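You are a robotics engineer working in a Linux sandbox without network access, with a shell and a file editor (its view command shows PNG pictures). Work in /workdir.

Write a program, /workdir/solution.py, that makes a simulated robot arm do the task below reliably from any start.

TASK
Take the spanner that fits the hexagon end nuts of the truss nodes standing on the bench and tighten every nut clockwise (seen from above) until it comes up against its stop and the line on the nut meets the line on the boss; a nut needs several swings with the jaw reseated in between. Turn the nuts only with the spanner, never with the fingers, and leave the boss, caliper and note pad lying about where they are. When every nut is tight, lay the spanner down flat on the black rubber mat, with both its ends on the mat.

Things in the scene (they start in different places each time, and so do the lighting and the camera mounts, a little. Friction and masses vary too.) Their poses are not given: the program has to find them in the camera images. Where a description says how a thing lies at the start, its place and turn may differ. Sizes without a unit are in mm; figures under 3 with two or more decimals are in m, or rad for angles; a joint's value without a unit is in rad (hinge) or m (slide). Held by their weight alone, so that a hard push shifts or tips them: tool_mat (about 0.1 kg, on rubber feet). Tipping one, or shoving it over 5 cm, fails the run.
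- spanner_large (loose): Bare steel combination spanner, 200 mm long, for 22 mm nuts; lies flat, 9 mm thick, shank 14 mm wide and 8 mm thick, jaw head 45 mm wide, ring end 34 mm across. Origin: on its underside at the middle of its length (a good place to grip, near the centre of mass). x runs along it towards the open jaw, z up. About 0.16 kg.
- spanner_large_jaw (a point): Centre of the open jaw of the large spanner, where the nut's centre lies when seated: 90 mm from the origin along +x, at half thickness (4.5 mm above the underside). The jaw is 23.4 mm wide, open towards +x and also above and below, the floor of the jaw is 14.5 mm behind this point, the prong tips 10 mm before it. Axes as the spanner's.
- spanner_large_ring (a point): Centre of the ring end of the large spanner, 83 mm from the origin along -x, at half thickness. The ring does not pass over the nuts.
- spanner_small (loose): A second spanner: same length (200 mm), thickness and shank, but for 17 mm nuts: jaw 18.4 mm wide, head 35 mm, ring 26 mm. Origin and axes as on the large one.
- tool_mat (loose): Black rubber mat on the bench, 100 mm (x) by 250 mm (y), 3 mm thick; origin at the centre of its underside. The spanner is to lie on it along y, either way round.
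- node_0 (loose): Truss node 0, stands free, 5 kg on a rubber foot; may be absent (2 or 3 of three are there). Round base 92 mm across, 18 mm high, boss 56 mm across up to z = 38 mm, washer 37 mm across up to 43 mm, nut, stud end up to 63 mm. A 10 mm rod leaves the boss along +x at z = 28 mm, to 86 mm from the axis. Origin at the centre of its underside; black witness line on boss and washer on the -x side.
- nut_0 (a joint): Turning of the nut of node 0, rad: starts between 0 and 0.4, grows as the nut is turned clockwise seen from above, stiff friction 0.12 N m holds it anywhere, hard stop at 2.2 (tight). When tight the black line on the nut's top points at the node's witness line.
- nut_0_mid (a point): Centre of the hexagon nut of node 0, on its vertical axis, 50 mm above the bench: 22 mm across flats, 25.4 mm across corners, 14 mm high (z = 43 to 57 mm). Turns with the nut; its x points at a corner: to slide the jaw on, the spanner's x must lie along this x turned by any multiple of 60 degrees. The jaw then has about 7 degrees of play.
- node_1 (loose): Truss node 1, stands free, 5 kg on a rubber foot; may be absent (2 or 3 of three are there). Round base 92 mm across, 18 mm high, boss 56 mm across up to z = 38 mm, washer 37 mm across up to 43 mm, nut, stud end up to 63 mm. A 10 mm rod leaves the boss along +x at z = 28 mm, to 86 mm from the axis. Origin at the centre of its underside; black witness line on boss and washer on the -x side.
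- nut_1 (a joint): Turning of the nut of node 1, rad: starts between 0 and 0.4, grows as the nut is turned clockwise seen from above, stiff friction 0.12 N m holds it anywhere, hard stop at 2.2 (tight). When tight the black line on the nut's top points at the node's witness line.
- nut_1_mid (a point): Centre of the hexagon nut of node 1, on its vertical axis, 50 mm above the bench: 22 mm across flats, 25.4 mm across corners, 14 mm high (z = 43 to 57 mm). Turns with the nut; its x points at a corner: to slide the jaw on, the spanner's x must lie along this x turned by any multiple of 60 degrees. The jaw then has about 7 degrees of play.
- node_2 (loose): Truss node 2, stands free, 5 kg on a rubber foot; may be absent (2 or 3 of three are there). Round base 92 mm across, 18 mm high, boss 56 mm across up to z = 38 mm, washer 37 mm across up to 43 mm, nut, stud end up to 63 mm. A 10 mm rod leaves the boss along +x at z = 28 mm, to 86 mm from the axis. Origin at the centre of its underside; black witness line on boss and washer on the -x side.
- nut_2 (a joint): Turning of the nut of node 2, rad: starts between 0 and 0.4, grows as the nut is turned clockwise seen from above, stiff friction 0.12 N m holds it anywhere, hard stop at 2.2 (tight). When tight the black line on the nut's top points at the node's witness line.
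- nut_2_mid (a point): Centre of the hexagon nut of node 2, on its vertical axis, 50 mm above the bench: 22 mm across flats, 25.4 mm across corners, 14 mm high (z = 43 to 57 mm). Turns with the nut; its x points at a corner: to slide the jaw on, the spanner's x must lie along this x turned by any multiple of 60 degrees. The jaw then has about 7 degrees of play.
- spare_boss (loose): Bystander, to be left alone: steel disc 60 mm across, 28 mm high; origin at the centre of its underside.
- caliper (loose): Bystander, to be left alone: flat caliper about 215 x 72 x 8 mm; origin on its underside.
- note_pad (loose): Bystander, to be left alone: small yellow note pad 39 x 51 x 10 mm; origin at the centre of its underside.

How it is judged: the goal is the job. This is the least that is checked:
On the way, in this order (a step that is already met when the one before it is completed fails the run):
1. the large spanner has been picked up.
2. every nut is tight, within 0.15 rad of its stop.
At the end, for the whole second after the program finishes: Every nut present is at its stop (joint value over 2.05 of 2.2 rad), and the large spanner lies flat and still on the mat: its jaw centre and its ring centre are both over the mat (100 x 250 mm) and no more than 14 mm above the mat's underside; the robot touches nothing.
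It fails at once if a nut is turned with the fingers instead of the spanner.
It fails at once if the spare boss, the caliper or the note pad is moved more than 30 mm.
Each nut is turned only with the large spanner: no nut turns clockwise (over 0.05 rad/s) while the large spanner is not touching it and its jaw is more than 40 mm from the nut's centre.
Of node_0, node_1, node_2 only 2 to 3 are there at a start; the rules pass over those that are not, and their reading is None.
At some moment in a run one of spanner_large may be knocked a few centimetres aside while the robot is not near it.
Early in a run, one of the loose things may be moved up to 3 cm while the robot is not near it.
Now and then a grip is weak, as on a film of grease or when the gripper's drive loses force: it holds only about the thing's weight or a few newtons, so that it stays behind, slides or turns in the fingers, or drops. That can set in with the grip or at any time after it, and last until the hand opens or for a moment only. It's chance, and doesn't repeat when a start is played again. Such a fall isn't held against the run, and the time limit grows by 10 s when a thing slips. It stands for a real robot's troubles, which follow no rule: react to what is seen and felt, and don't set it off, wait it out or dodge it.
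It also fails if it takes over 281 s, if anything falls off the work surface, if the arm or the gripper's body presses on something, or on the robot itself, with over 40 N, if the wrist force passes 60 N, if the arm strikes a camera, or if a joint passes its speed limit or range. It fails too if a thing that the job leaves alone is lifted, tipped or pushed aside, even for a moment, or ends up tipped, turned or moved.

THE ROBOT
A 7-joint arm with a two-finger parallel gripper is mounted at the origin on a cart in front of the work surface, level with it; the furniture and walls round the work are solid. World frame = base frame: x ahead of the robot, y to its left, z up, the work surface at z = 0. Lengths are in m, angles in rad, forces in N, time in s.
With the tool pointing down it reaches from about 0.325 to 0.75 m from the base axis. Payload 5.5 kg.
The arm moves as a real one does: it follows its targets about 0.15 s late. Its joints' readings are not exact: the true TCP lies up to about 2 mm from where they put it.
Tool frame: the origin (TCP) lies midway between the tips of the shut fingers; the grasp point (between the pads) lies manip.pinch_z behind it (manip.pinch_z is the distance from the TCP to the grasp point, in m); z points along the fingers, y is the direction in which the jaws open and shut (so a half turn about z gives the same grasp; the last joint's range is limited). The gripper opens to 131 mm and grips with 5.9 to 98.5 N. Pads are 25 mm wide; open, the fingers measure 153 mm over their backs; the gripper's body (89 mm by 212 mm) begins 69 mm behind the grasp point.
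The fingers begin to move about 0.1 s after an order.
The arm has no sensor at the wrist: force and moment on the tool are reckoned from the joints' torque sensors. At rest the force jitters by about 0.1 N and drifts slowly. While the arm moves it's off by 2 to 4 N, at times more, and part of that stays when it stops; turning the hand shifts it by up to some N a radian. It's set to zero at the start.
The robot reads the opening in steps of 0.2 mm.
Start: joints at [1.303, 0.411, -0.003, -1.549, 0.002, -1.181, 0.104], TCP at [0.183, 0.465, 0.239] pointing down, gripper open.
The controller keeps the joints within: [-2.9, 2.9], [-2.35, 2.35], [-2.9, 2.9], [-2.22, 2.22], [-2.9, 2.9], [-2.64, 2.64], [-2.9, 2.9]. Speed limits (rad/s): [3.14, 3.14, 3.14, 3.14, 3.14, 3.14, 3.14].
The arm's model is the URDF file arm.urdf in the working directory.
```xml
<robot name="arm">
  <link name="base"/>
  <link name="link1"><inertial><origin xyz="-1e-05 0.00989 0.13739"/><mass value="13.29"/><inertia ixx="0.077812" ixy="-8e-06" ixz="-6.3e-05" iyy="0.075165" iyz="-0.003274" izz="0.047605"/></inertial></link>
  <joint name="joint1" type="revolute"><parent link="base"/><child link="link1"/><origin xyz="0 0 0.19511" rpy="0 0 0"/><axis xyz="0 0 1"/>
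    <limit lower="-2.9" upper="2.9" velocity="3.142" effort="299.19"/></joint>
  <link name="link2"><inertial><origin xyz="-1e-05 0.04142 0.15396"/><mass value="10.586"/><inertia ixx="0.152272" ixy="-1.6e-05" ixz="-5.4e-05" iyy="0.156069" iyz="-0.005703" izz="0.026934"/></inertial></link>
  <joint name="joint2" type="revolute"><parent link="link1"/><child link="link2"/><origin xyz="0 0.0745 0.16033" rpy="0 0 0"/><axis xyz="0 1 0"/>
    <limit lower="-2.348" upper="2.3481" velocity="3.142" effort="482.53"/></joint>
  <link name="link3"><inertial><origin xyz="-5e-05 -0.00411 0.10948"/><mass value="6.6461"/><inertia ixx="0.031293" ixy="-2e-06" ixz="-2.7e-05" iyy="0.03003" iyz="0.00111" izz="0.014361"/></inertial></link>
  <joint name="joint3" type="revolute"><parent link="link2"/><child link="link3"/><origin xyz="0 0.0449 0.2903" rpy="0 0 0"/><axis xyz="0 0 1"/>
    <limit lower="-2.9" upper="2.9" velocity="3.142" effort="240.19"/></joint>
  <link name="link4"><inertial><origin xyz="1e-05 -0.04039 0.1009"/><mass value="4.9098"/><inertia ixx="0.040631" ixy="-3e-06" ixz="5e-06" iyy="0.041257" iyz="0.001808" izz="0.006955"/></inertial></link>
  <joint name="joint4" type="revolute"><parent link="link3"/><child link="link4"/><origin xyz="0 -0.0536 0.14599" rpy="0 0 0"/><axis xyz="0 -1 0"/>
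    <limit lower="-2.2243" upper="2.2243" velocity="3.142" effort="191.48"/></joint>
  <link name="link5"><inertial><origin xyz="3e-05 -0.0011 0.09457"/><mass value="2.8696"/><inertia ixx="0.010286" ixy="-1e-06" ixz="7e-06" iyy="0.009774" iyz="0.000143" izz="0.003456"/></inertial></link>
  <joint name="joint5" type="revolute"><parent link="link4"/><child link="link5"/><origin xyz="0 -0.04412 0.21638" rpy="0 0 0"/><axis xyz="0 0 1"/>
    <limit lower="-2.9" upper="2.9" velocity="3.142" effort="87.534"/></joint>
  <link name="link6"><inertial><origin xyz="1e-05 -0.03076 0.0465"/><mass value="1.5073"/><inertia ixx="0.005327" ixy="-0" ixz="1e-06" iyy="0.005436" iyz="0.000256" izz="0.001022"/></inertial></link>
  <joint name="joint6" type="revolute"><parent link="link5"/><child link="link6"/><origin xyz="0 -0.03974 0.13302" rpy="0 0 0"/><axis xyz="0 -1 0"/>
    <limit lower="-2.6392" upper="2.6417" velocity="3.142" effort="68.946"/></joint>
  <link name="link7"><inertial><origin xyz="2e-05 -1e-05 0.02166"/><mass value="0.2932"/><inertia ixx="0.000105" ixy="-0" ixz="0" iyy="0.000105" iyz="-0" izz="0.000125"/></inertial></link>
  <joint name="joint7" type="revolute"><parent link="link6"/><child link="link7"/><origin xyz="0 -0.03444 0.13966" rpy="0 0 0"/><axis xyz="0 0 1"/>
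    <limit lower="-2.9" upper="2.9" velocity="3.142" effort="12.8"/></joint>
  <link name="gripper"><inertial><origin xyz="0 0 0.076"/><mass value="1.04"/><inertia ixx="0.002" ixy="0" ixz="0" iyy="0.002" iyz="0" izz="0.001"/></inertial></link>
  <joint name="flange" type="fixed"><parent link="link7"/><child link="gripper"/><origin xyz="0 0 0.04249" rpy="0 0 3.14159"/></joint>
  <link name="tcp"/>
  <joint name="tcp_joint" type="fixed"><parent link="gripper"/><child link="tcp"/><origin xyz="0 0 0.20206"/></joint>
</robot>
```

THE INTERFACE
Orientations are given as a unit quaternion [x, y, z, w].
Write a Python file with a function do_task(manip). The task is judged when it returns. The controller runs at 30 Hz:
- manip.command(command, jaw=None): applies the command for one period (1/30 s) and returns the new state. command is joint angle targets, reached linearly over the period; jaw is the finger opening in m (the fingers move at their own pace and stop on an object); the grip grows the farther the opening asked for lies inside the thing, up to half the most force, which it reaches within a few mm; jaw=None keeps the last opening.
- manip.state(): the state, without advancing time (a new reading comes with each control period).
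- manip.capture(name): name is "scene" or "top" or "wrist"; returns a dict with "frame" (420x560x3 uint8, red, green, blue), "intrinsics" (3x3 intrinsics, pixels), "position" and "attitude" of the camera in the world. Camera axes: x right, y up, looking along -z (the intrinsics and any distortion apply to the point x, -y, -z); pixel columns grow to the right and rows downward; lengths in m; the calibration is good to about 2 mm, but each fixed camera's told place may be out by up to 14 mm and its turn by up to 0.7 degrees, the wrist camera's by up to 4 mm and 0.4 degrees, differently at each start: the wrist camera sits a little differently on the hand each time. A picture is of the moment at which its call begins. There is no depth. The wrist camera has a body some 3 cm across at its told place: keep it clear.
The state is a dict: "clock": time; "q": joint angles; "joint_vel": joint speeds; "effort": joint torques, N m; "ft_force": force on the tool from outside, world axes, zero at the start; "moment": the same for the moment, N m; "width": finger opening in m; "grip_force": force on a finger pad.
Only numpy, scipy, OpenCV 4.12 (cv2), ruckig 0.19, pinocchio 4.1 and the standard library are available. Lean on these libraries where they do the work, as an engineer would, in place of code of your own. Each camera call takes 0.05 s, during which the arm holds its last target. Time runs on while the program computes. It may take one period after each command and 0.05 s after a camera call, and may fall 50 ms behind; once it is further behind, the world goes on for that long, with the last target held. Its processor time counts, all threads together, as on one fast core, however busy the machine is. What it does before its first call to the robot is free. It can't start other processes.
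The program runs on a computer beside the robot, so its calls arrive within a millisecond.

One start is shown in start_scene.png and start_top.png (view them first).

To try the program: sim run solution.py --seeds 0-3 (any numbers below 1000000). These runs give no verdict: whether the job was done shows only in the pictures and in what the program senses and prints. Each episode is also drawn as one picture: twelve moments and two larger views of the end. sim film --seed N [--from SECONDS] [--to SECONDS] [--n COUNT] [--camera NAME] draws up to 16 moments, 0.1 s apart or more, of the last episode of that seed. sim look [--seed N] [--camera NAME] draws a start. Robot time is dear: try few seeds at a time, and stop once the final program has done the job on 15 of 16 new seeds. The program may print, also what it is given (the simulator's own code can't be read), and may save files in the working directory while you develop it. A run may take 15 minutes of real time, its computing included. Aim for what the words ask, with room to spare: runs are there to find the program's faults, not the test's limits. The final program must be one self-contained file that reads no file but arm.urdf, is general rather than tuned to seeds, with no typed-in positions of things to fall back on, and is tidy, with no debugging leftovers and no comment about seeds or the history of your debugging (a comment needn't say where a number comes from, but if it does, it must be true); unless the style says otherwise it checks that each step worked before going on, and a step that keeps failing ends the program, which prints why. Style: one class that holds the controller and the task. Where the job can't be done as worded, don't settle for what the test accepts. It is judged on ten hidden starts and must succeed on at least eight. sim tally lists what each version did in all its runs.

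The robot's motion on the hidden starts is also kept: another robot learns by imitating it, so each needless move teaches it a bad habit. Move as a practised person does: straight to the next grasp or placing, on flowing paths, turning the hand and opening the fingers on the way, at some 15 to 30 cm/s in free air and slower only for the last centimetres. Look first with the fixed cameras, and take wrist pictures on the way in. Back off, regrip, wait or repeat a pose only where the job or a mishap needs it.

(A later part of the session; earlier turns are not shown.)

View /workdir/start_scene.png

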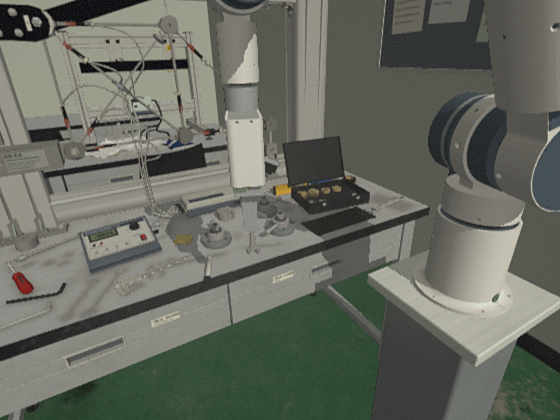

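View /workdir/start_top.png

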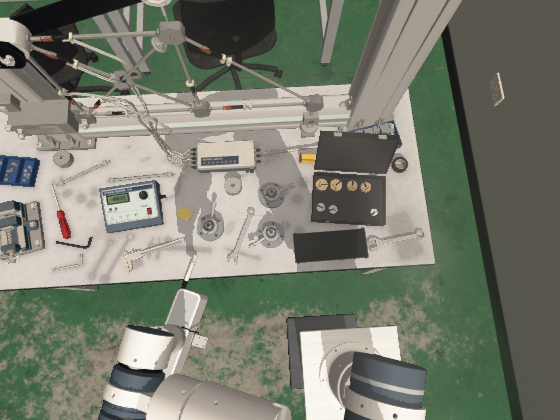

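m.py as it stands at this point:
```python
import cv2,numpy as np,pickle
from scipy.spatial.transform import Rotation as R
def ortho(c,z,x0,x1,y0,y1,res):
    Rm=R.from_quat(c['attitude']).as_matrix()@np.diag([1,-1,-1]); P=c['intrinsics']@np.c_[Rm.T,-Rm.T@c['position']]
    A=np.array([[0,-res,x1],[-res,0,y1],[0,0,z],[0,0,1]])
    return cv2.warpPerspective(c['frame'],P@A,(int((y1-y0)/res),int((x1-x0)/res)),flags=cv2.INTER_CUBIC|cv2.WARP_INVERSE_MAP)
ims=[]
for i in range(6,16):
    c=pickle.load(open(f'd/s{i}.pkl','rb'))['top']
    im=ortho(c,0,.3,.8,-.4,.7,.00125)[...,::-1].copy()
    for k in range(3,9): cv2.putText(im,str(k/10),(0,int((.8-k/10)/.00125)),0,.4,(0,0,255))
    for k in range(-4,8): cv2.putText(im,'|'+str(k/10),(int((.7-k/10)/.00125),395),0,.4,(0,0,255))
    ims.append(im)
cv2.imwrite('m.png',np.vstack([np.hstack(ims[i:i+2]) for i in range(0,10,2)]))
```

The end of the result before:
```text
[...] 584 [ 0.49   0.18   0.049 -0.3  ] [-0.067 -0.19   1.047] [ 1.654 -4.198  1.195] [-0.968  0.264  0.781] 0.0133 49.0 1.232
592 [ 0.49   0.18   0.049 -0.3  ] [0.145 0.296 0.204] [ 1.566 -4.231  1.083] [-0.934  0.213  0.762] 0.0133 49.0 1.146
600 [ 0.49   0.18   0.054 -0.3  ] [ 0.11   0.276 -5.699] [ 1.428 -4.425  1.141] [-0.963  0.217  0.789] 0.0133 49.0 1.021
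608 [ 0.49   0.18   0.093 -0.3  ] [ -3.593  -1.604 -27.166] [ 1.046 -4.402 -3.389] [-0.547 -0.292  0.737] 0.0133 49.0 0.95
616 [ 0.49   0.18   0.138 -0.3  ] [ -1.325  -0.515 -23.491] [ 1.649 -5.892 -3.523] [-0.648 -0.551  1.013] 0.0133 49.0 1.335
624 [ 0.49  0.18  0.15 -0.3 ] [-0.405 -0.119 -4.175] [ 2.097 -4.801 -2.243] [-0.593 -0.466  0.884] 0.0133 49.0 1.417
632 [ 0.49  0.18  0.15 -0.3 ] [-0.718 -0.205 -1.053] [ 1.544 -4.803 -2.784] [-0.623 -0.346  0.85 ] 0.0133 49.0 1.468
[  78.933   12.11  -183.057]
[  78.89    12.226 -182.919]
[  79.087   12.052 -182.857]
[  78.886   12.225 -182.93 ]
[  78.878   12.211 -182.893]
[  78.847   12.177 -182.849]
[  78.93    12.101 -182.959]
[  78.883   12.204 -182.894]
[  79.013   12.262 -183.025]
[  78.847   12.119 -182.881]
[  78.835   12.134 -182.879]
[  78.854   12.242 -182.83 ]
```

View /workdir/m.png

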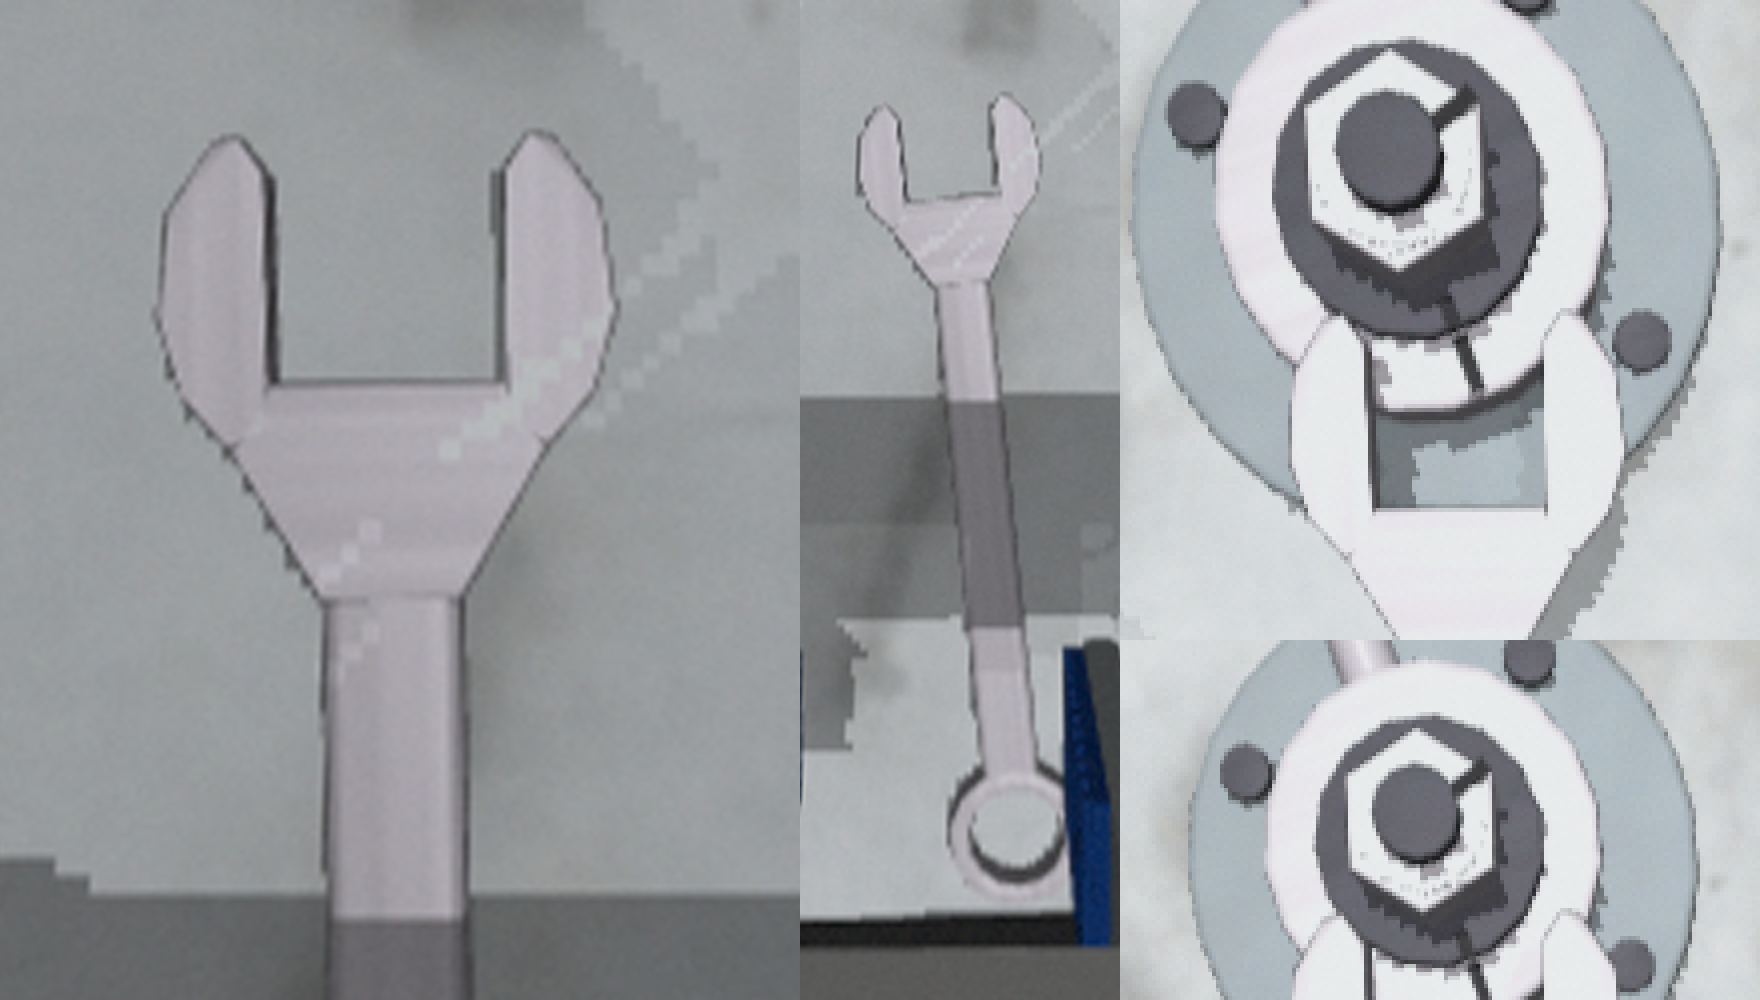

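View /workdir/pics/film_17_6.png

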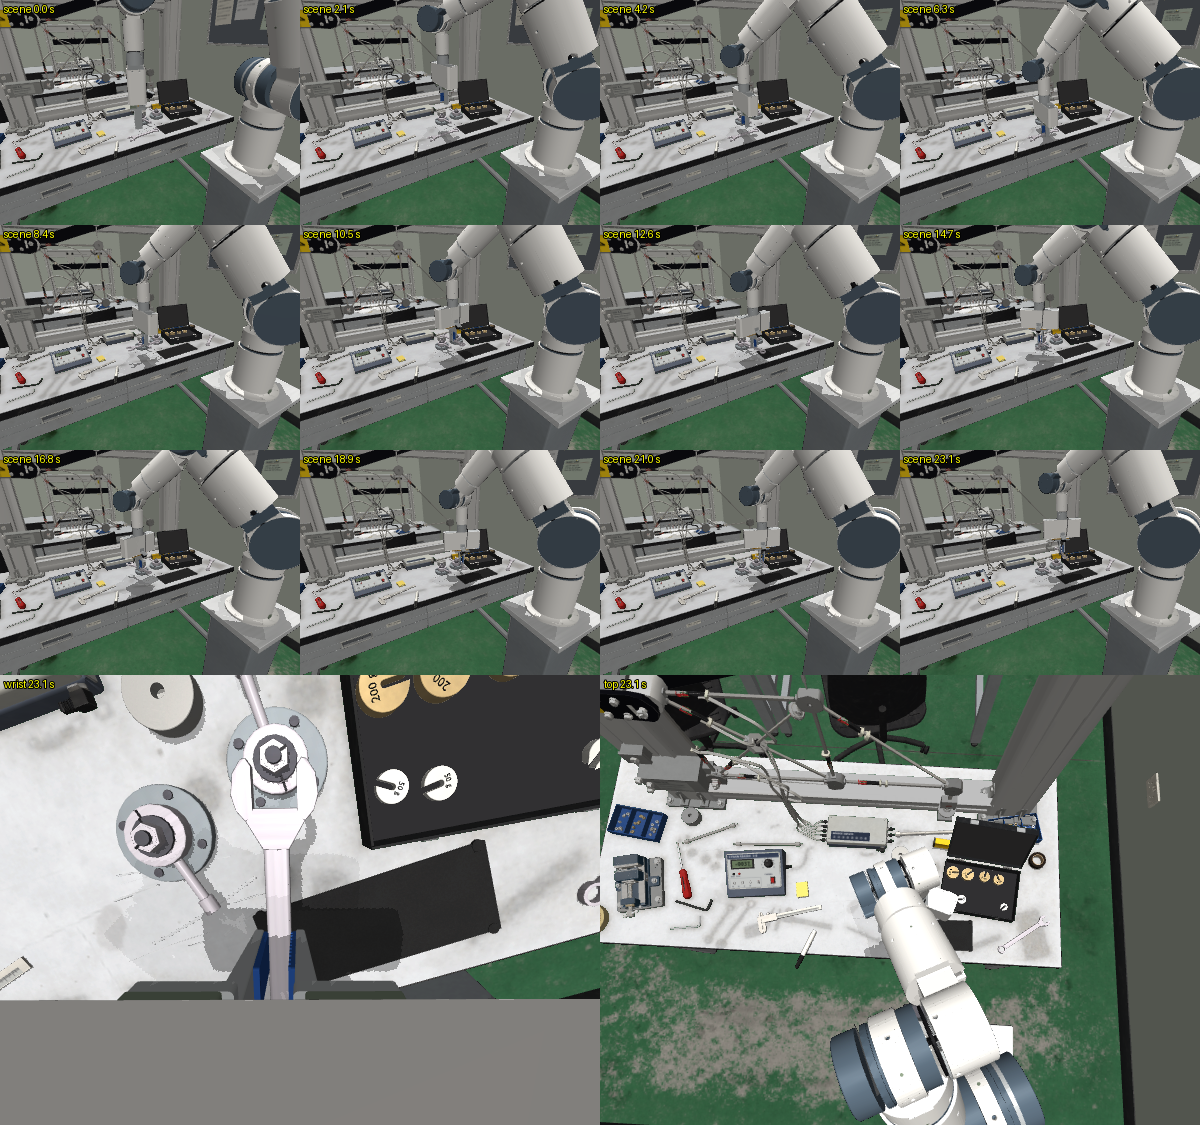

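```bash
cd /workdir; cat > m3.py <<E
import cv2,numpy as np,pickle
np.set_printoptions(precision=3,suppress=True,linewidth=200)
log,pics=pickle.load(open('d/p1.pkl','rb'))
Q=np.array([l[1] for l in log]); M=np.array([l[2]['q'] for l in log]); E=np.array([l[2]['effort'] for l in log])
def plot(series,name,h=200,w=1700):
    rows=[]
    for lab,ys in series:
        im=np.full((h,w,3),255,np.uint8); ys=np.atleast_2d(ys); lo,hi=np.nanmin(ys),np.nanmax(ys)+1e-9
        if lo<0<hi: y0=int(h-5-(0-lo)/(hi-lo)*(h-10)); cv2.line(im,(0,y0),(w,y0),(200,200,200))
        for y,c in zip(ys,[(0,0,255),(0,150,0),(255,0,0),(0,0,0)]):
            cv2.polylines(im,[np.c_[np.arange(len(y))/len(y)*w,h-5-(y-lo)/(hi-lo)*(h-10)].astype(np.int32)],False,c)
        cv2.putText(im,f'{lab} [{lo:.4g},{hi:.4g}]',(5,15),0,.5,(0,0,0)); im[-1]=0; rows.append(im)
    cv2.imwrite(name,np.vstack(rows))
if __name__=='__main__':
  S=[]
  for j in range(7):
    n=14; X=np.array([Q[i-n+1:i+1,j][::-1]-Q[i,j] for i in range(n,len(Q))])[:,1:]; y=(M-Q)[n:,j]
    w=np.linalg.lstsq(X.T@X+1e-6*np.eye(n-1),X.T@y,rcond=None)[0]; print(j,w,(w*np.arange(1,n)).sum()/30,np.std(y-X@w)*1000)
    if j==6: w7=w
  for j in range(7):
    X=np.array([Q[i-n+1:i+1,j][::-1]-Q[i,j] for i in range(n,len(Q))])[:,1:]; y=(M-Q)[n:,j]
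    v=np.gradient(M[n:,j])*30
    S.append((f'j{j+1} resid mrad, vel x3',[(y-X@w7)*1000,v*3]))
  plot(S,'m.png')
  ims=[]
  for i in (0,1,4,7,9,12):
    f=pickle.load(open(f'd/s{i}.pkl','rb'))['wrist']['frame'][...,::-1]
    ims.append(cv2.resize(np.hstack([f[235:325,100:170],f[235:325,350:420]]),None,fx=4,fy=4,interpolation=cv2.INTER_NEAREST))
  cv2.imwrite('m2.png',np.vstack([np.hstack(ims[:3]),np.hstack(ims[3:])]))
E
python m3.py
```

View /workdir/m.png

View /workdir/m2.png

```text
0 [ 0.22   0.173  0.093  0.085  0.164  0.283  0.361  0.308  0.072 -0.292 -0.562 -0.363  0.663] 0.15016300893853238 1.2370989855954435
1 [ 0.631  0.372 -0.009 -0.156 -0.027  0.279  0.592  0.701  0.407 -0.34  -1.197 -1.132  1.502] 0.167970241618313 2.0561619293719042
2 [0. 0. 0. 0. 0. 0. 0. 0. 0. 0. 0. 0. 0.] 0.0 0.3110484649445843
3 [-0.444 -0.213  0.12   0.333  0.421  0.423  0.32   0.07  -0.263 -0.428 -0.208  0.245  0.182] 0.15496057987553957 1.785685479796304
4 [-0.091 -0.17  -0.236 -0.286 -0.315 -0.32  -0.294 -0.23  -0.121  0.043  0.271  0.572  0.953] 0.39637895351888175 0.5579335818608097
5 [ 0.449  0.143 -0.015  0.172  0.446  0.436  0.038 -0.394 -0.439 -0.073  0.384  0.51  -0.351] 0.14837813553505283 1.1766151199869723
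6 [ 0.269  0.123  0.172  0.29   0.215 -0.025 -0.113 -0.01   0.112  0.124  0.009 -0.099  0.074] 0.14527797153930083 0.46422004893468866
```

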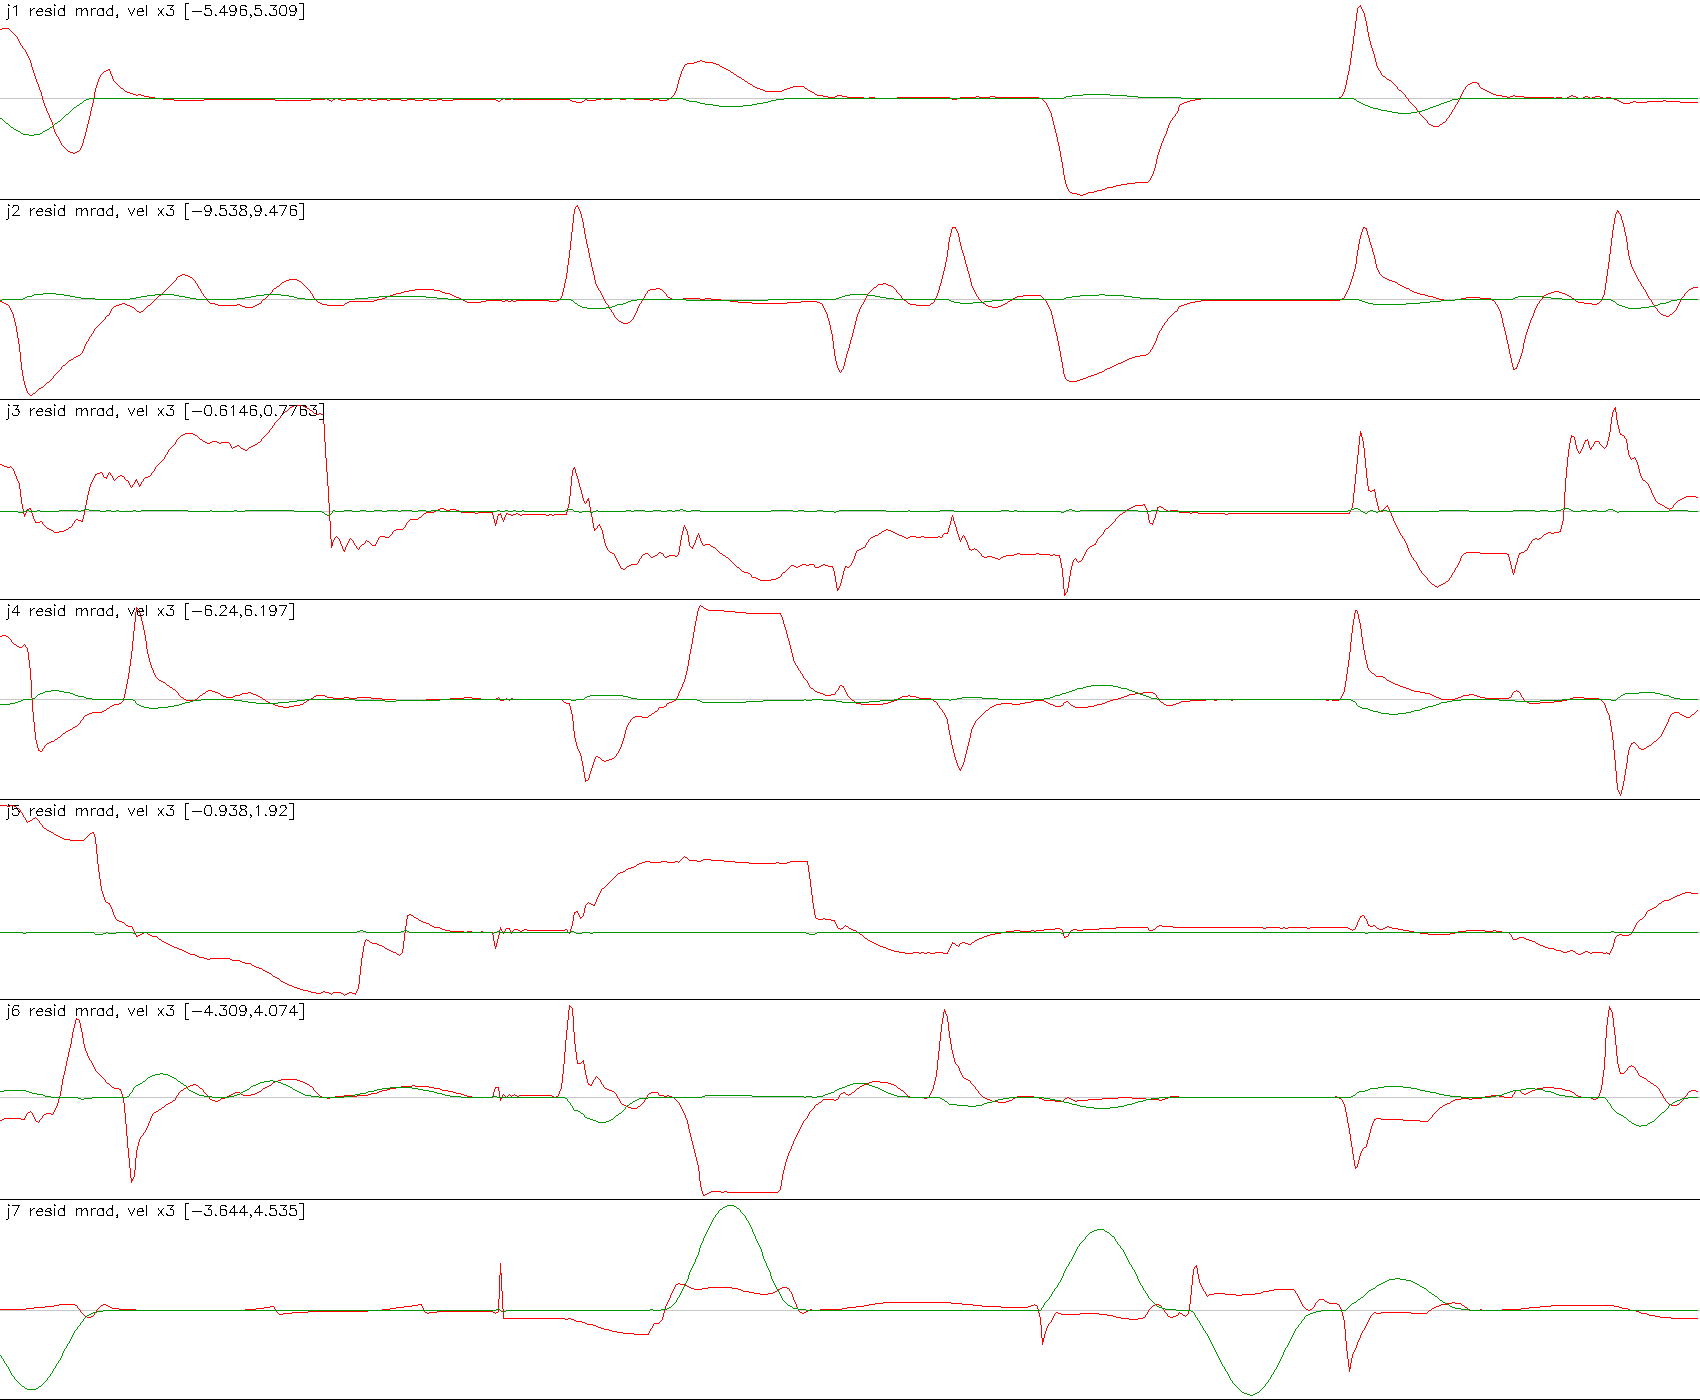

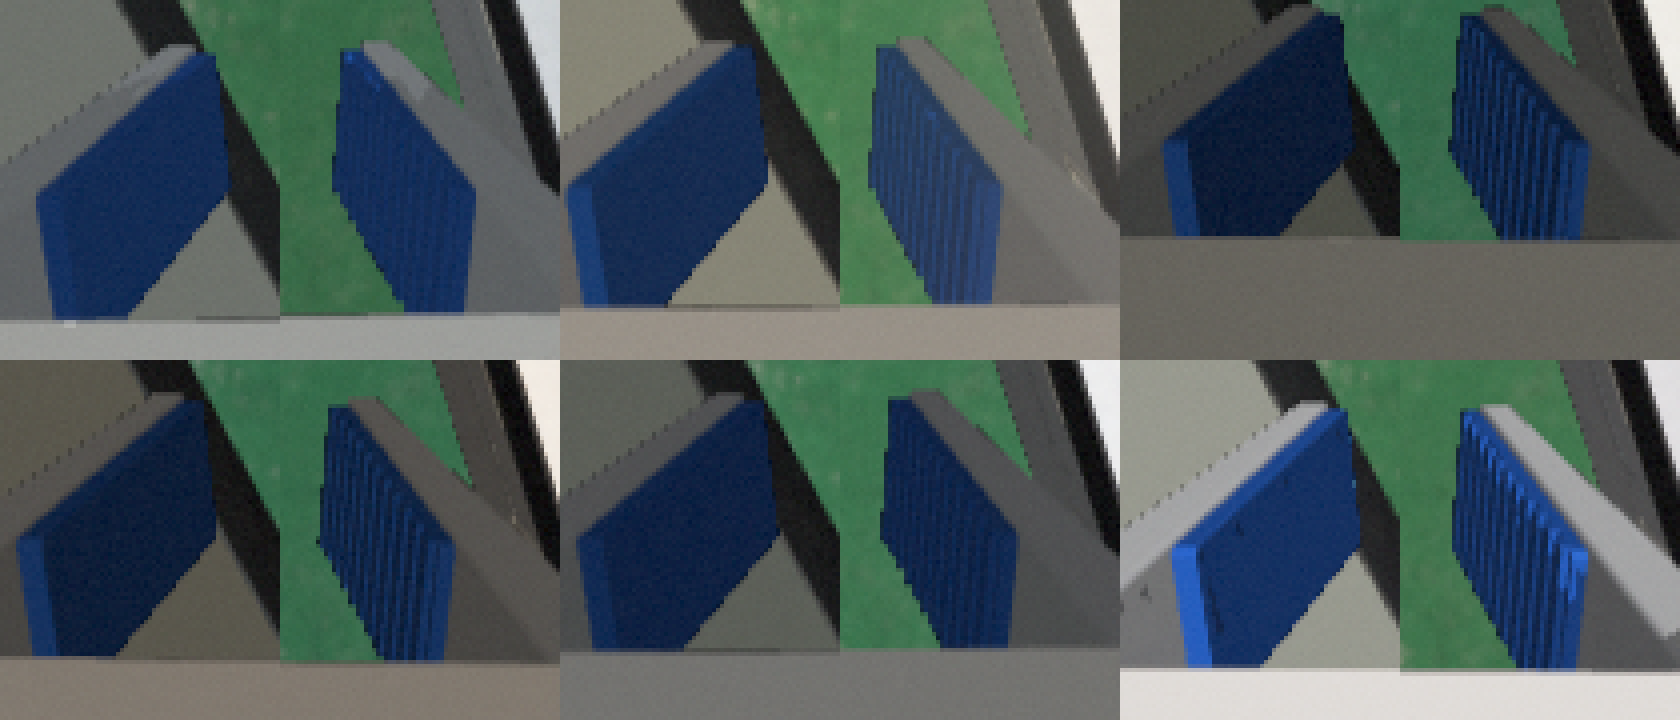

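```bash
cd /workdir; cat > p2.py <<'E'
import numpy as np, pickle, pinocchio as pin
m=pin.buildModelFromUrdf('arm.urdf'); d=m.createData(); F=m.getFrameId('tcp')
def rot(y): c,s=np.cos(y),np.sin(y); return np.array([[c,s,0],[s,-c,0],[0,0,-1.]])
def fk(q): pin.framesForwardKinematics(m,d,q); return d.oMf[F].homogeneous.copy()
def ik(q,p):
    q=q.copy()
    for i in range(3):
        T=fk(q); J=pin.computeFrameJacobian(m,d,q,F,pin.LOCAL_WORLD_ALIGNED)
        e=np.r_[p[:3]-p[4]*np.array([np.cos(p[3]),np.sin(p[3]),0])-T[:3,3],pin.log3(rot(p[3])@T[:3,:3].T)]
        k=[0,1,3,4,5,6]; q[k]+=np.linalg.solve(J[:,k],e)
    return q
def do_task(manip):
    s=manip.state(); q=np.array(s['q']); T=fk(q); p=np.r_[T[:3,3],np.arctan2(T[1,0],T[0,0]),0]
    log=[];pics=[]; h=np.zeros(7); C=np.zeros(7)
    def go(g,t,jaw=None,n=6):
        nonlocal q,p,h
        g=np.array(g,float); N=int(t*30)
        for i in range(1,N+n+1):
            u=min(1,i/N); u=u**3*(10-15*u+6*u*u); pp=p+(g-p)*u; q1=ik(q,pp); h=np.clip(h+(q1-q)/1e-4,-1,1); q=q1; s=manip.command(q+C*h,jaw); log.append((pp,q,s,C*h))
        p=g
    def cap():
        c=manip.capture('wrist'); c['T']=fk(np.array(manip.state()['q'])); pics.append(c)
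    go([.6,.45,.15,.6,.09],1.5,.04,10);cap()
    go([.6,.1,.15,0,.09],1.5,.04,10);cap()
    for k in (0,1):
        C=k*np.array([2.4,4.1,0,2.9,0,2.1,.5])*1e-3
        for (x,y,a,t) in ((.6,.2,.4,1.5),(.5,.45,1.5,2.2)):
            go([x,y,.12,a,.112],1.2,n=10)
            if k==0: cap()
            go([x,y,.12,a,.09],.8)
            go([x,y,.12,a-1.17,.09],t)
            go([x,y,.12,a-1.17,.112],.6)
    pickle.dump((log,pics),open('d/p2.pkl','wb'))
E
sim run p2.py --seeds 9
cat > m4.py <<E
from m3 import plot
import pickle,numpy as np,p2,cv2
log,pics=pickle.load(open('d/p2.pkl','rb'))
Q=np.array([l[1] for l in log]); M=np.array([l[2]['q'] for l in log]); P=np.array([l[0] for l in log])
w=np.array([ 0.269,0.123,0.172,0.29,0.215,-0.025,-0.113,-0.01,0.112,0.124,0.009,-0.099,0.074]);n=14
Qf=np.array([Q[i]+w@(Q[i-n+1:i+1][::-1]-Q[i])[1:] for i in range(n,len(Q))]); M=M[n:]
e=[]
for a,b in zip(Qf,M):
    A,B=p2.fk(a),p2.fk(b); e.append((np.linalg.inv(A)@B@[.09,0,0,1]-[.09,0,0,1])[:3]*1000)
k=100
S=[(f'j{j+1}',[(M-Qf)[k:,j]*1000,np.gradient(M[k:,j])*300]) for j in (0,1,3,5)]
plot(S+[('jaw err',np.array(e)[k:].T),('yaw, reach',[P[n+k:,3],P[n+k:,4]*20]),('F',np.array([l[2]['ft_force'] for l in log])[n+k:].T)],'m.png')
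cv2.imwrite('m2.png',cv2.resize(np.vstack([np.hstack([c['frame'][:320,:,::-1] for c in pics[i:i+2]]) for i in (0,2)]),None,fx=1.5,fy=1.5))
E
python m4.py
```

View /workdir/m.png

View /workdir/m2.png

```text
seed 9: ran (26.7 s)
  peaks (forces smoothed over 0.04 s; joint_speed as a share of its limit): {'wrist_N': 2.56, 'joint_speed': 1.06}
seed 9 drawn, picture: /workdir/pics/film_18_9.png
1 run
```

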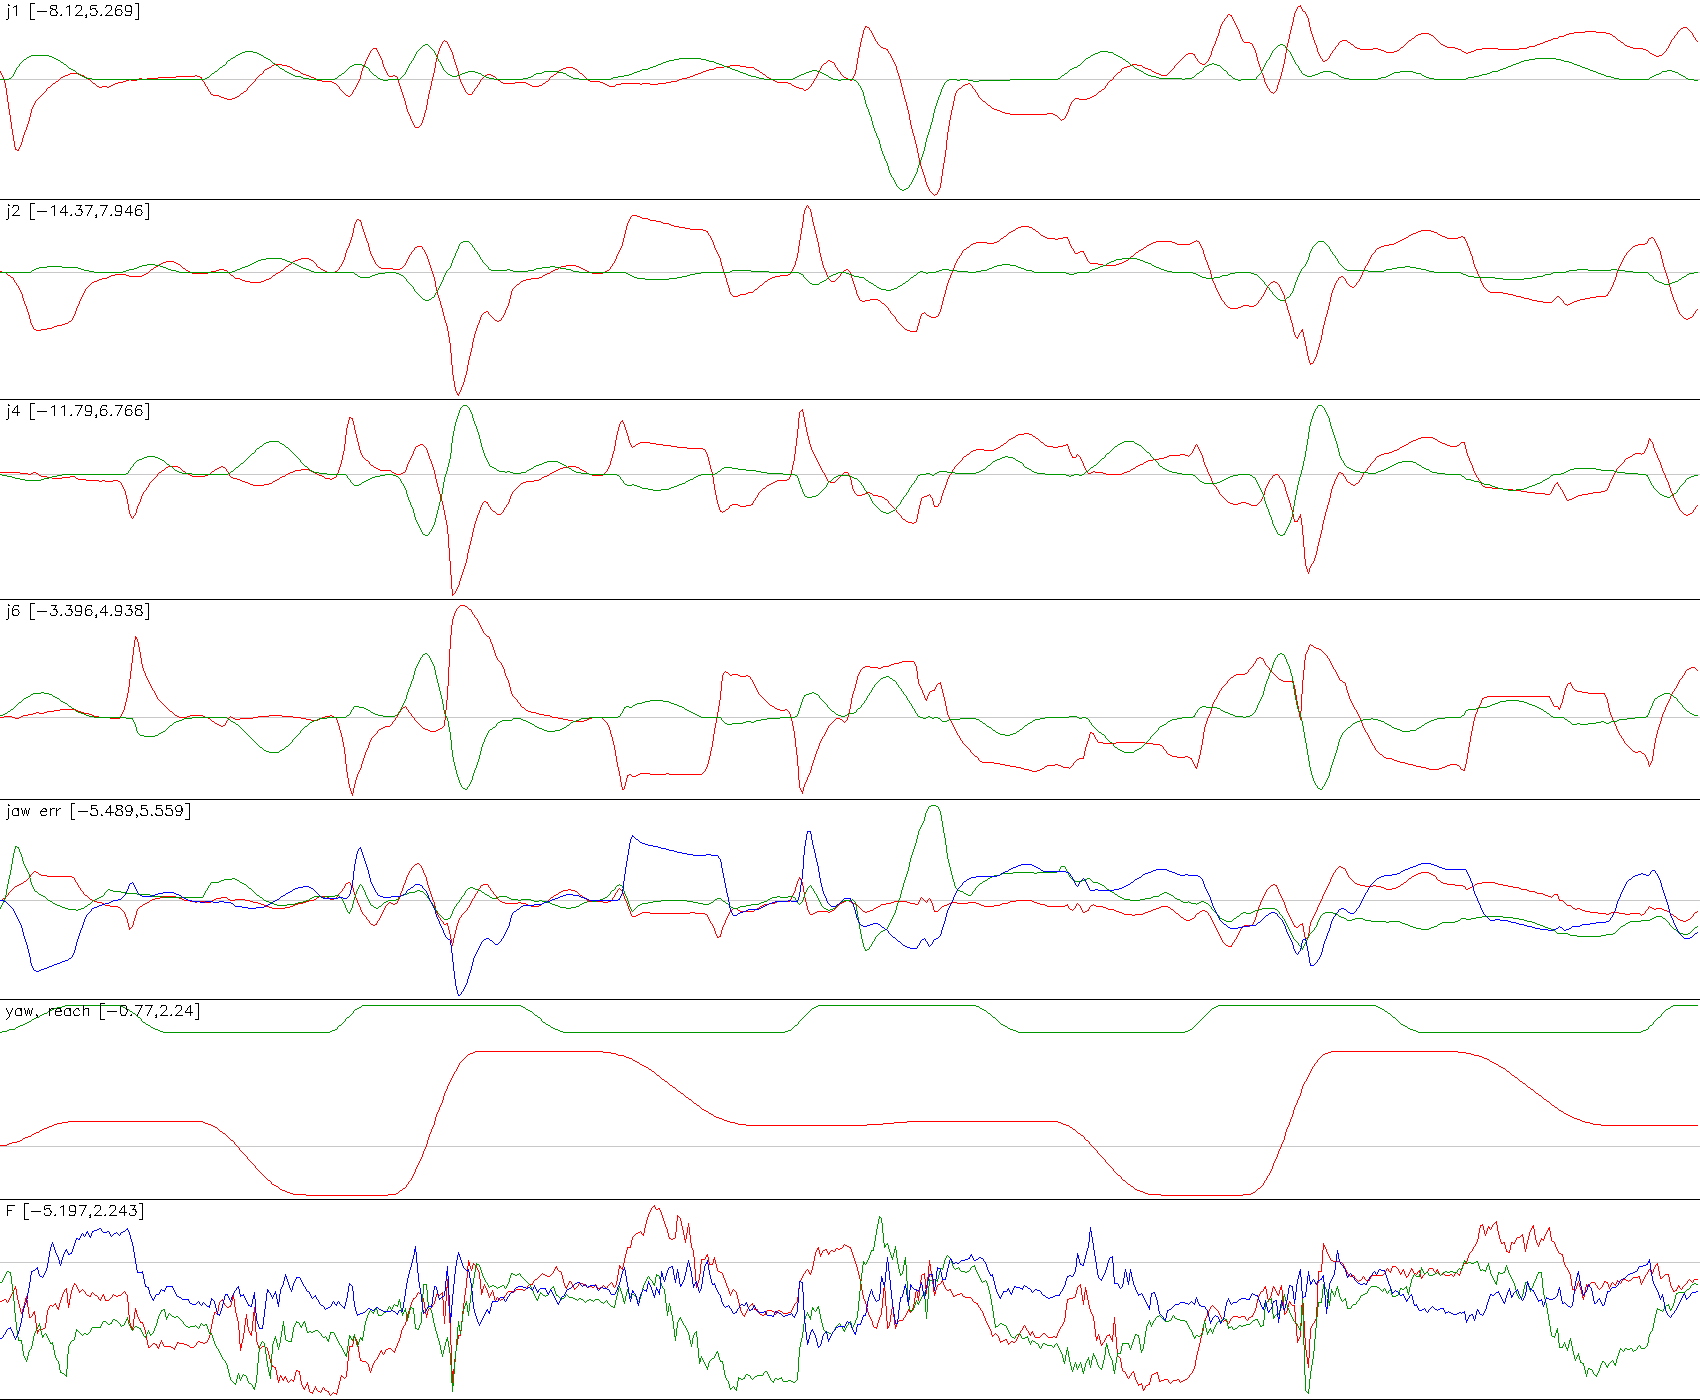

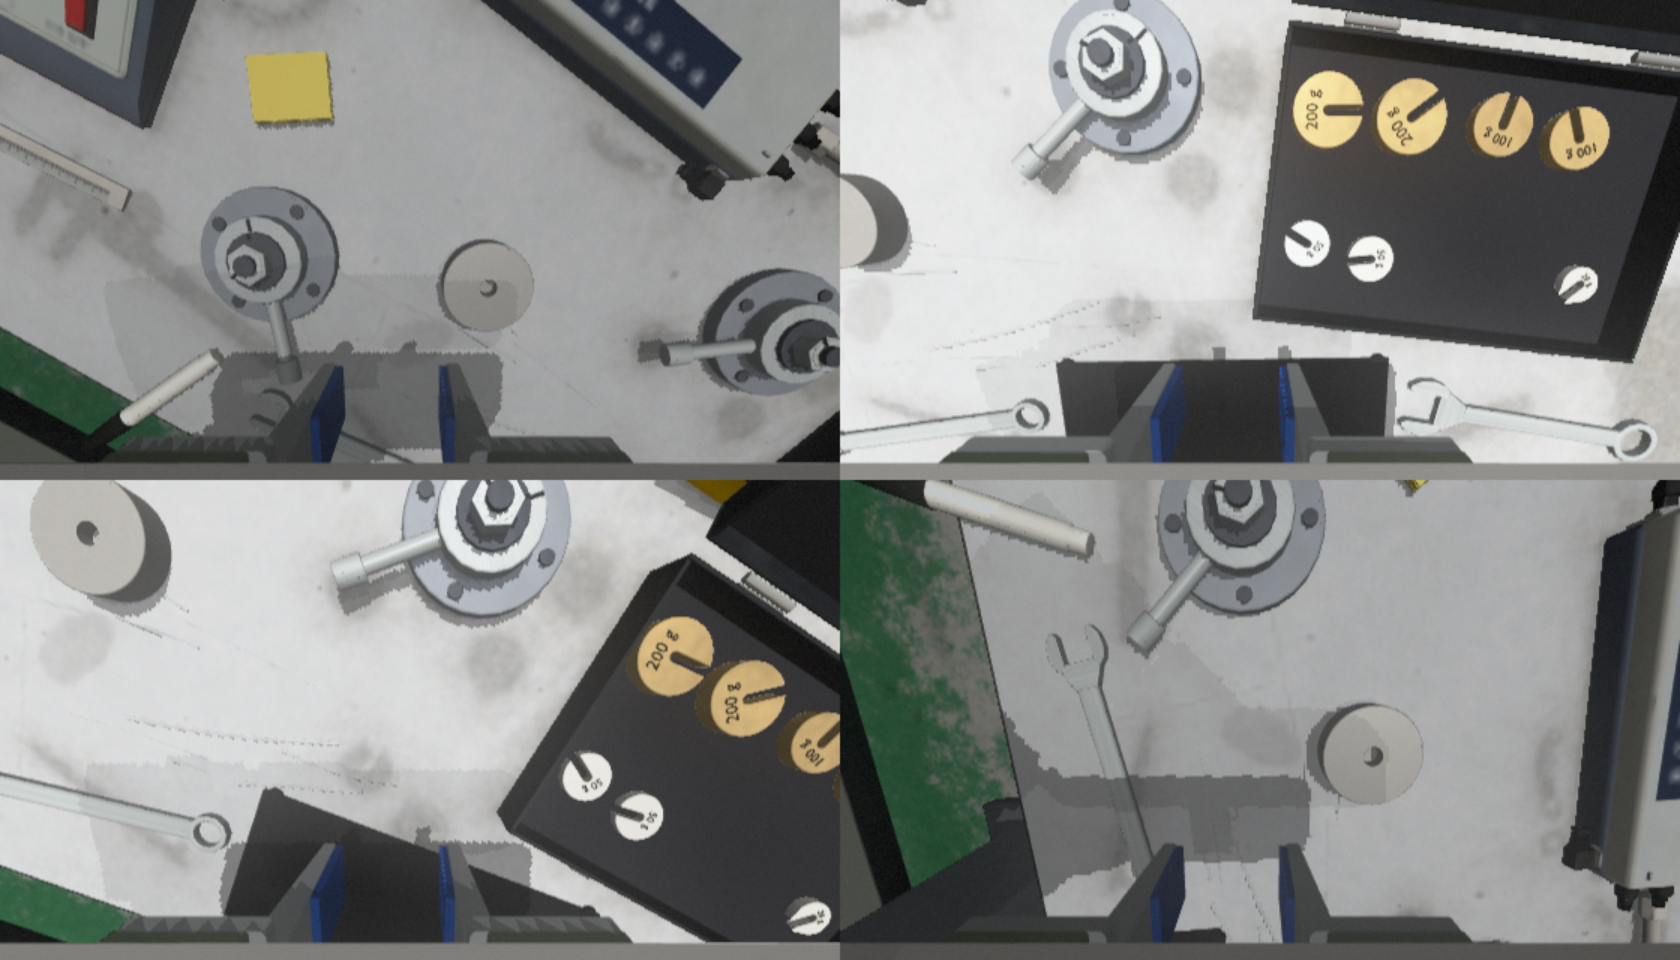

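```bash
cd /workdir; cat > m5.py <<E
import pickle,numpy as np,cv2
np.set_printoptions(precision=4,suppress=True,linewidth=200)
from scipy.spatial.transform import Rotation as R
from scipy.optimize import least_squares
log,pics=pickle.load(open('d/p2.pkl','rb'))
def P(c):
    Rm=R.from_quat(c['attitude']).as_matrix()@np.diag([1,-1,-1]); return c['intrinsics']@np.c_[Rm.T,-Rm.T@c['position']]
def tri(a,b):
    X=cv2.triangulatePoints(P(pics[1]),P(pics[2]),(np.array(a,float)-[840,0])/1.5,(np.array(b,float)-[0,480])/1.5)[:,0]; return X[:3]/X[3]
print('rear corner',tri((1288,21),(692,555)),'w50',tri((1307,243),(586,776)),'w200',tri((1328,109),(675,656)),'front',tri((1254,318),(510,828)),'stud',tri((1099,51),(500,494)))
# pad silhouettes
K=pics[0]['intrinsics']; Rm=np.array([[0,.9657,.2597],[1,0,0],[0,.2597,-.9657]])@np.diag([1,-1,-1]); t=np.array([.0789,.0122,-.1829])
for i in range(16):
    f=pickle.load(open(f'd/s{i}.pkl','rb'))['wrist']['frame'].astype(float)
    b=(f[...,2]-np.maximum(f[...,0],f[...,1]))/(f[...,2]+10)
    n,l,st,_=cv2.connectedComponentsWithStats((b>.25).astype(np.uint8)); print(i,[tuple(map(int,s)) for s in st[1:] if s[4]>200])
    if i==0: cv2.imwrite('m.png',cv2.resize(np.clip(b[230:330,90:430]*400,0,255).astype(np.uint8),None,fx=5,fy=5,interpolation=0))
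for p in ([.0125,-.0656,0],[-.0125,-.0656,0],[.0125,.0656,0],[-.0125,.0656,0],[.0125,.0696,-.04],[.0125,-.0696,-.04]):
    u=K@Rm.T@(p-t); print(p,u[:2]/u[2])
E
python m5.py
```

View /workdir/m.png

```text
rear corner [0.6807 0.0731 0.0501] w50 [0.5602 0.0564 0.0219] w200 [0.6405 0.0473 0.0318] front [0.5151 0.0915 0.0428] stud [0.6628 0.172  0.0629]
0 [(363, 247, 36, 66, 1487), (109, 248, 49, 67, 1966)]
1 [(102, 246, 50, 66, 2006), (358, 247, 32, 64, 1311)]
2 [(106, 244, 49, 64, 1966), (362, 245, 36, 63, 1437)]
3 [(110, 247, 49, 66, 1929), (362, 248, 35, 66, 1423)]
4 [(110, 238, 49, 56, 1743), (363, 239, 35, 56, 1294)]
5 [(361, 241, 33, 56, 1224), (111, 242, 47, 57, 1735)]
6 [(364, 245, 37, 66, 1521), (107, 246, 50, 66, 2026)]
7 [(104, 245, 50, 64, 1977), (360, 247, 34, 63, 1374)]
8 [(110, 244, 48, 64, 1914), (365, 244, 35, 64, 1400)]
9 [(104, 245, 51, 63, 1962), (360, 245, 35, 62, 1373)]
10 [(105, 246, 49, 63, 1895), (356, 246, 33, 62, 1300)]
11 [(103, 243, 51, 64, 2014), (362, 244, 36, 63, 1457)]
12 [(113, 247, 47, 65, 1889), (363, 248, 34, 64, 1393)]
13 [(110, 244, 49, 65, 1951), (366, 245, 36, 65, 1491)]
14 [(109, 246, 49, 66, 1943), (363, 247, 35, 65, 1394)]
15 [(96, 244, 53, 64, 2058), (357, 245, 33, 62, 1323)]
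[0.0125, -0.0656, 0] [154.5405 241.4293]
[-0.0125, -0.0656, 0] [158.559  277.8069]
[0.0125, 0.0656, 0] [363.6736 241.4293]
[-0.0125, 0.0656, 0] [360.9154 277.8069]
[0.0125, 0.0696, -0.04] [392.8159 268.7012]
[0.0125, -0.0696, -0.04] [115.7205 268.7012]
```

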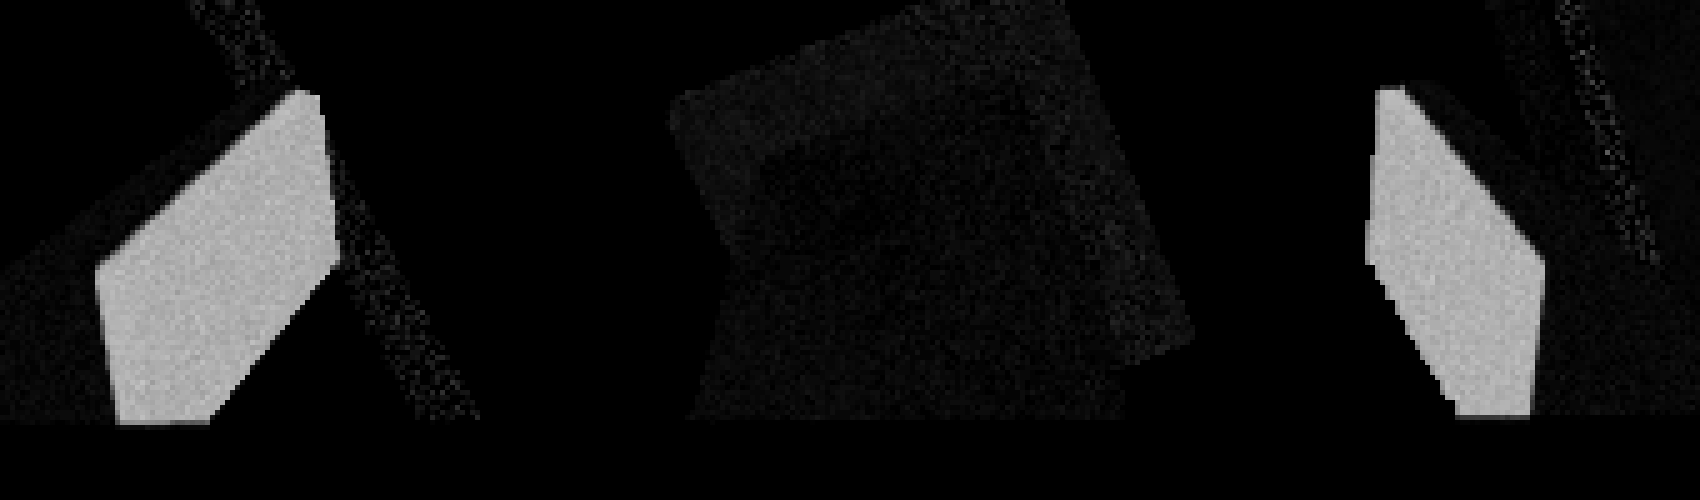

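```bash
cd /workdir; cat > m6.py <<'E'
import pickle,numpy as np,cv2
np.set_printoptions(precision=2,suppress=True,linewidth=200)
from scipy.spatial.transform import Rotation as R
from scipy.optimize import least_squares
import p1
q0=np.array([ 1.3026,  0.4115, -0.0021, -1.5492,  0.0027, -1.1811,  0.1039]); T=p1.fk(q0)
D=[pickle.load(open(f'd/s{i}.pkl','rb'))['wrist'] for i in range(16)]
c=D[0]; K=c['intrinsics']; Rm=T[:3,:3].T@R.from_quat(c['attitude']).as_matrix()@np.diag([1,-1,-1]); t=T[:3,:3].T@(c['position']-T[:3,3])
B=[]
for c in D:
    f=c['frame'].astype(np.float32); B.append(np.clip((f[...,2]-np.maximum(f[...,0],f[...,1]))/(f[...,2]+10),0.1,.35))
def model(g):
    a,z0,z1,yi,yo=g*1e-3; P=[];Tn=[]
    for s in (1,-1):
        V=np.array([[-a,yi,z0-.025],[-a,yi,z0],[a,yi,z0],[a,yo,z0],[a,yo,z1],[0.002,yo,z1]])*[1,s,1]
        for (u,v),n in zip(zip(V[:-1],V[1:]),(14,16,2,24,8)):
            for k in (np.arange(n)+1.5)/(n+2): P.append(u+(v-u)*k); Tn.append((v-u)*s)
    return np.array(P),np.array(Tn)
def proj(P,x):
    u=(P-t-x[:3]*1e-3)@(R.from_rotvec(np.radians(x[3:])).as_matrix()@Rm)@K.T; return u[:,:2]/u[:,2:]
g=np.array([11.5,-1,-44,65.6,68.6]); X=np.zeros((16,6))
for reach in (14,8,4,2,2):
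    obs=[]
    for b,x in zip(B,X):
        P,Tn=model(g); uv=proj(P,x); d=proj(P+Tn*.01,x)-uv; d/=np.linalg.norm(d,axis=1)[:,None]; n=np.c_[d[:,1],-d[:,0]]
        s=np.arange(-reach-1,reach+1.1,.5); G=(uv[:,None]+n[:,None]*s[:,None]).astype(np.float32)
        pr=cv2.remap(b,G,None,cv2.INTER_LINEAR); gr=np.abs(pr[:,2:]-pr[:,:-2])**2; off=(gr*s[1:-1]).sum(1)/(gr.sum(1)+1e-9)
        obs.append((uv+n*off[:,None],n,gr.max(1)>.005))
    def res(v):
        P,_=model(v[:5]); X=v[5:].reshape(16,6)
        return np.concatenate([np.r_[((proj(P,x)-o)*n).sum(1)*w,x/[2.3,2.3,2.3,.23,.23,.23]*.4] for x,(o,n,w) in zip(X,obs)])
    r=least_squares(res,np.r_[g,X.ravel()],loss='soft_l1',f_scale=.5); g=r.x[:5]; X=r.x[5:].reshape(16,6); print(g,np.std(r.fun))
print(X,X.mean(0),X.std(0))
E
python m6.py
```

```text
[ 12.     5.37 -44.11  68.37  70.75] 1.6748950762681496
[ 11.47  -3.86 -50.8   65.24  68.06] 0.6209814742993685
[ 11.44  -3.5  -50.38  65.3   68.3 ] 0.24167440043326047
[ 11.45  -3.21 -50.14  65.39  68.42] 0.22261000439351739
[ 11.45  -3.18 -50.12  65.4   68.43] 0.22280271771318905
[[ 1.22 -0.94  0.42 -0.23  0.08  0.1 ]
 [ 0.81  4.28  0.13  0.26  0.05  0.11]
 [-1.17  0.5   0.87 -0.05  0.09  0.01]
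 [ 1.88  0.4  -1.25  0.24  0.09 -0.23]
 [-3.7   0.37 -2.24  0.27  0.05 -0.1 ]
 [-1.77  1.56 -3.55  0.21  0.1   0.24]
 [-1.14 -0.36  2.08  0.01  0.21  0.09]
 [ 0.04  2.77  0.22  0.37  0.09 -0.18]
 [-0.37  0.01  0.9   0.33 -0.16  0.03]
 [-1.14  2.57  0.06  0.2   0.23  0.23]
 [ 1.61  3.23 -2.67 -0.06  0.    0.09]
 [-2.26  0.88  1.86 -0.01  0.09 -0.12]
 [ 2.07  0.57 -2.02  0.41  0.08  0.01]
 [-0.54 -0.53  1.2   0.33 -0.06 -0.04]
 [ 1.05  0.33  0.3   0.18 -0.03 -0.01]
 [-1.72  4.75  1.93  0.15  0.21 -0.02]] [-0.32  1.28 -0.11  0.16  0.07  0.01] [1.61 1.68 1.68 0.18 0.1  0.13]
```

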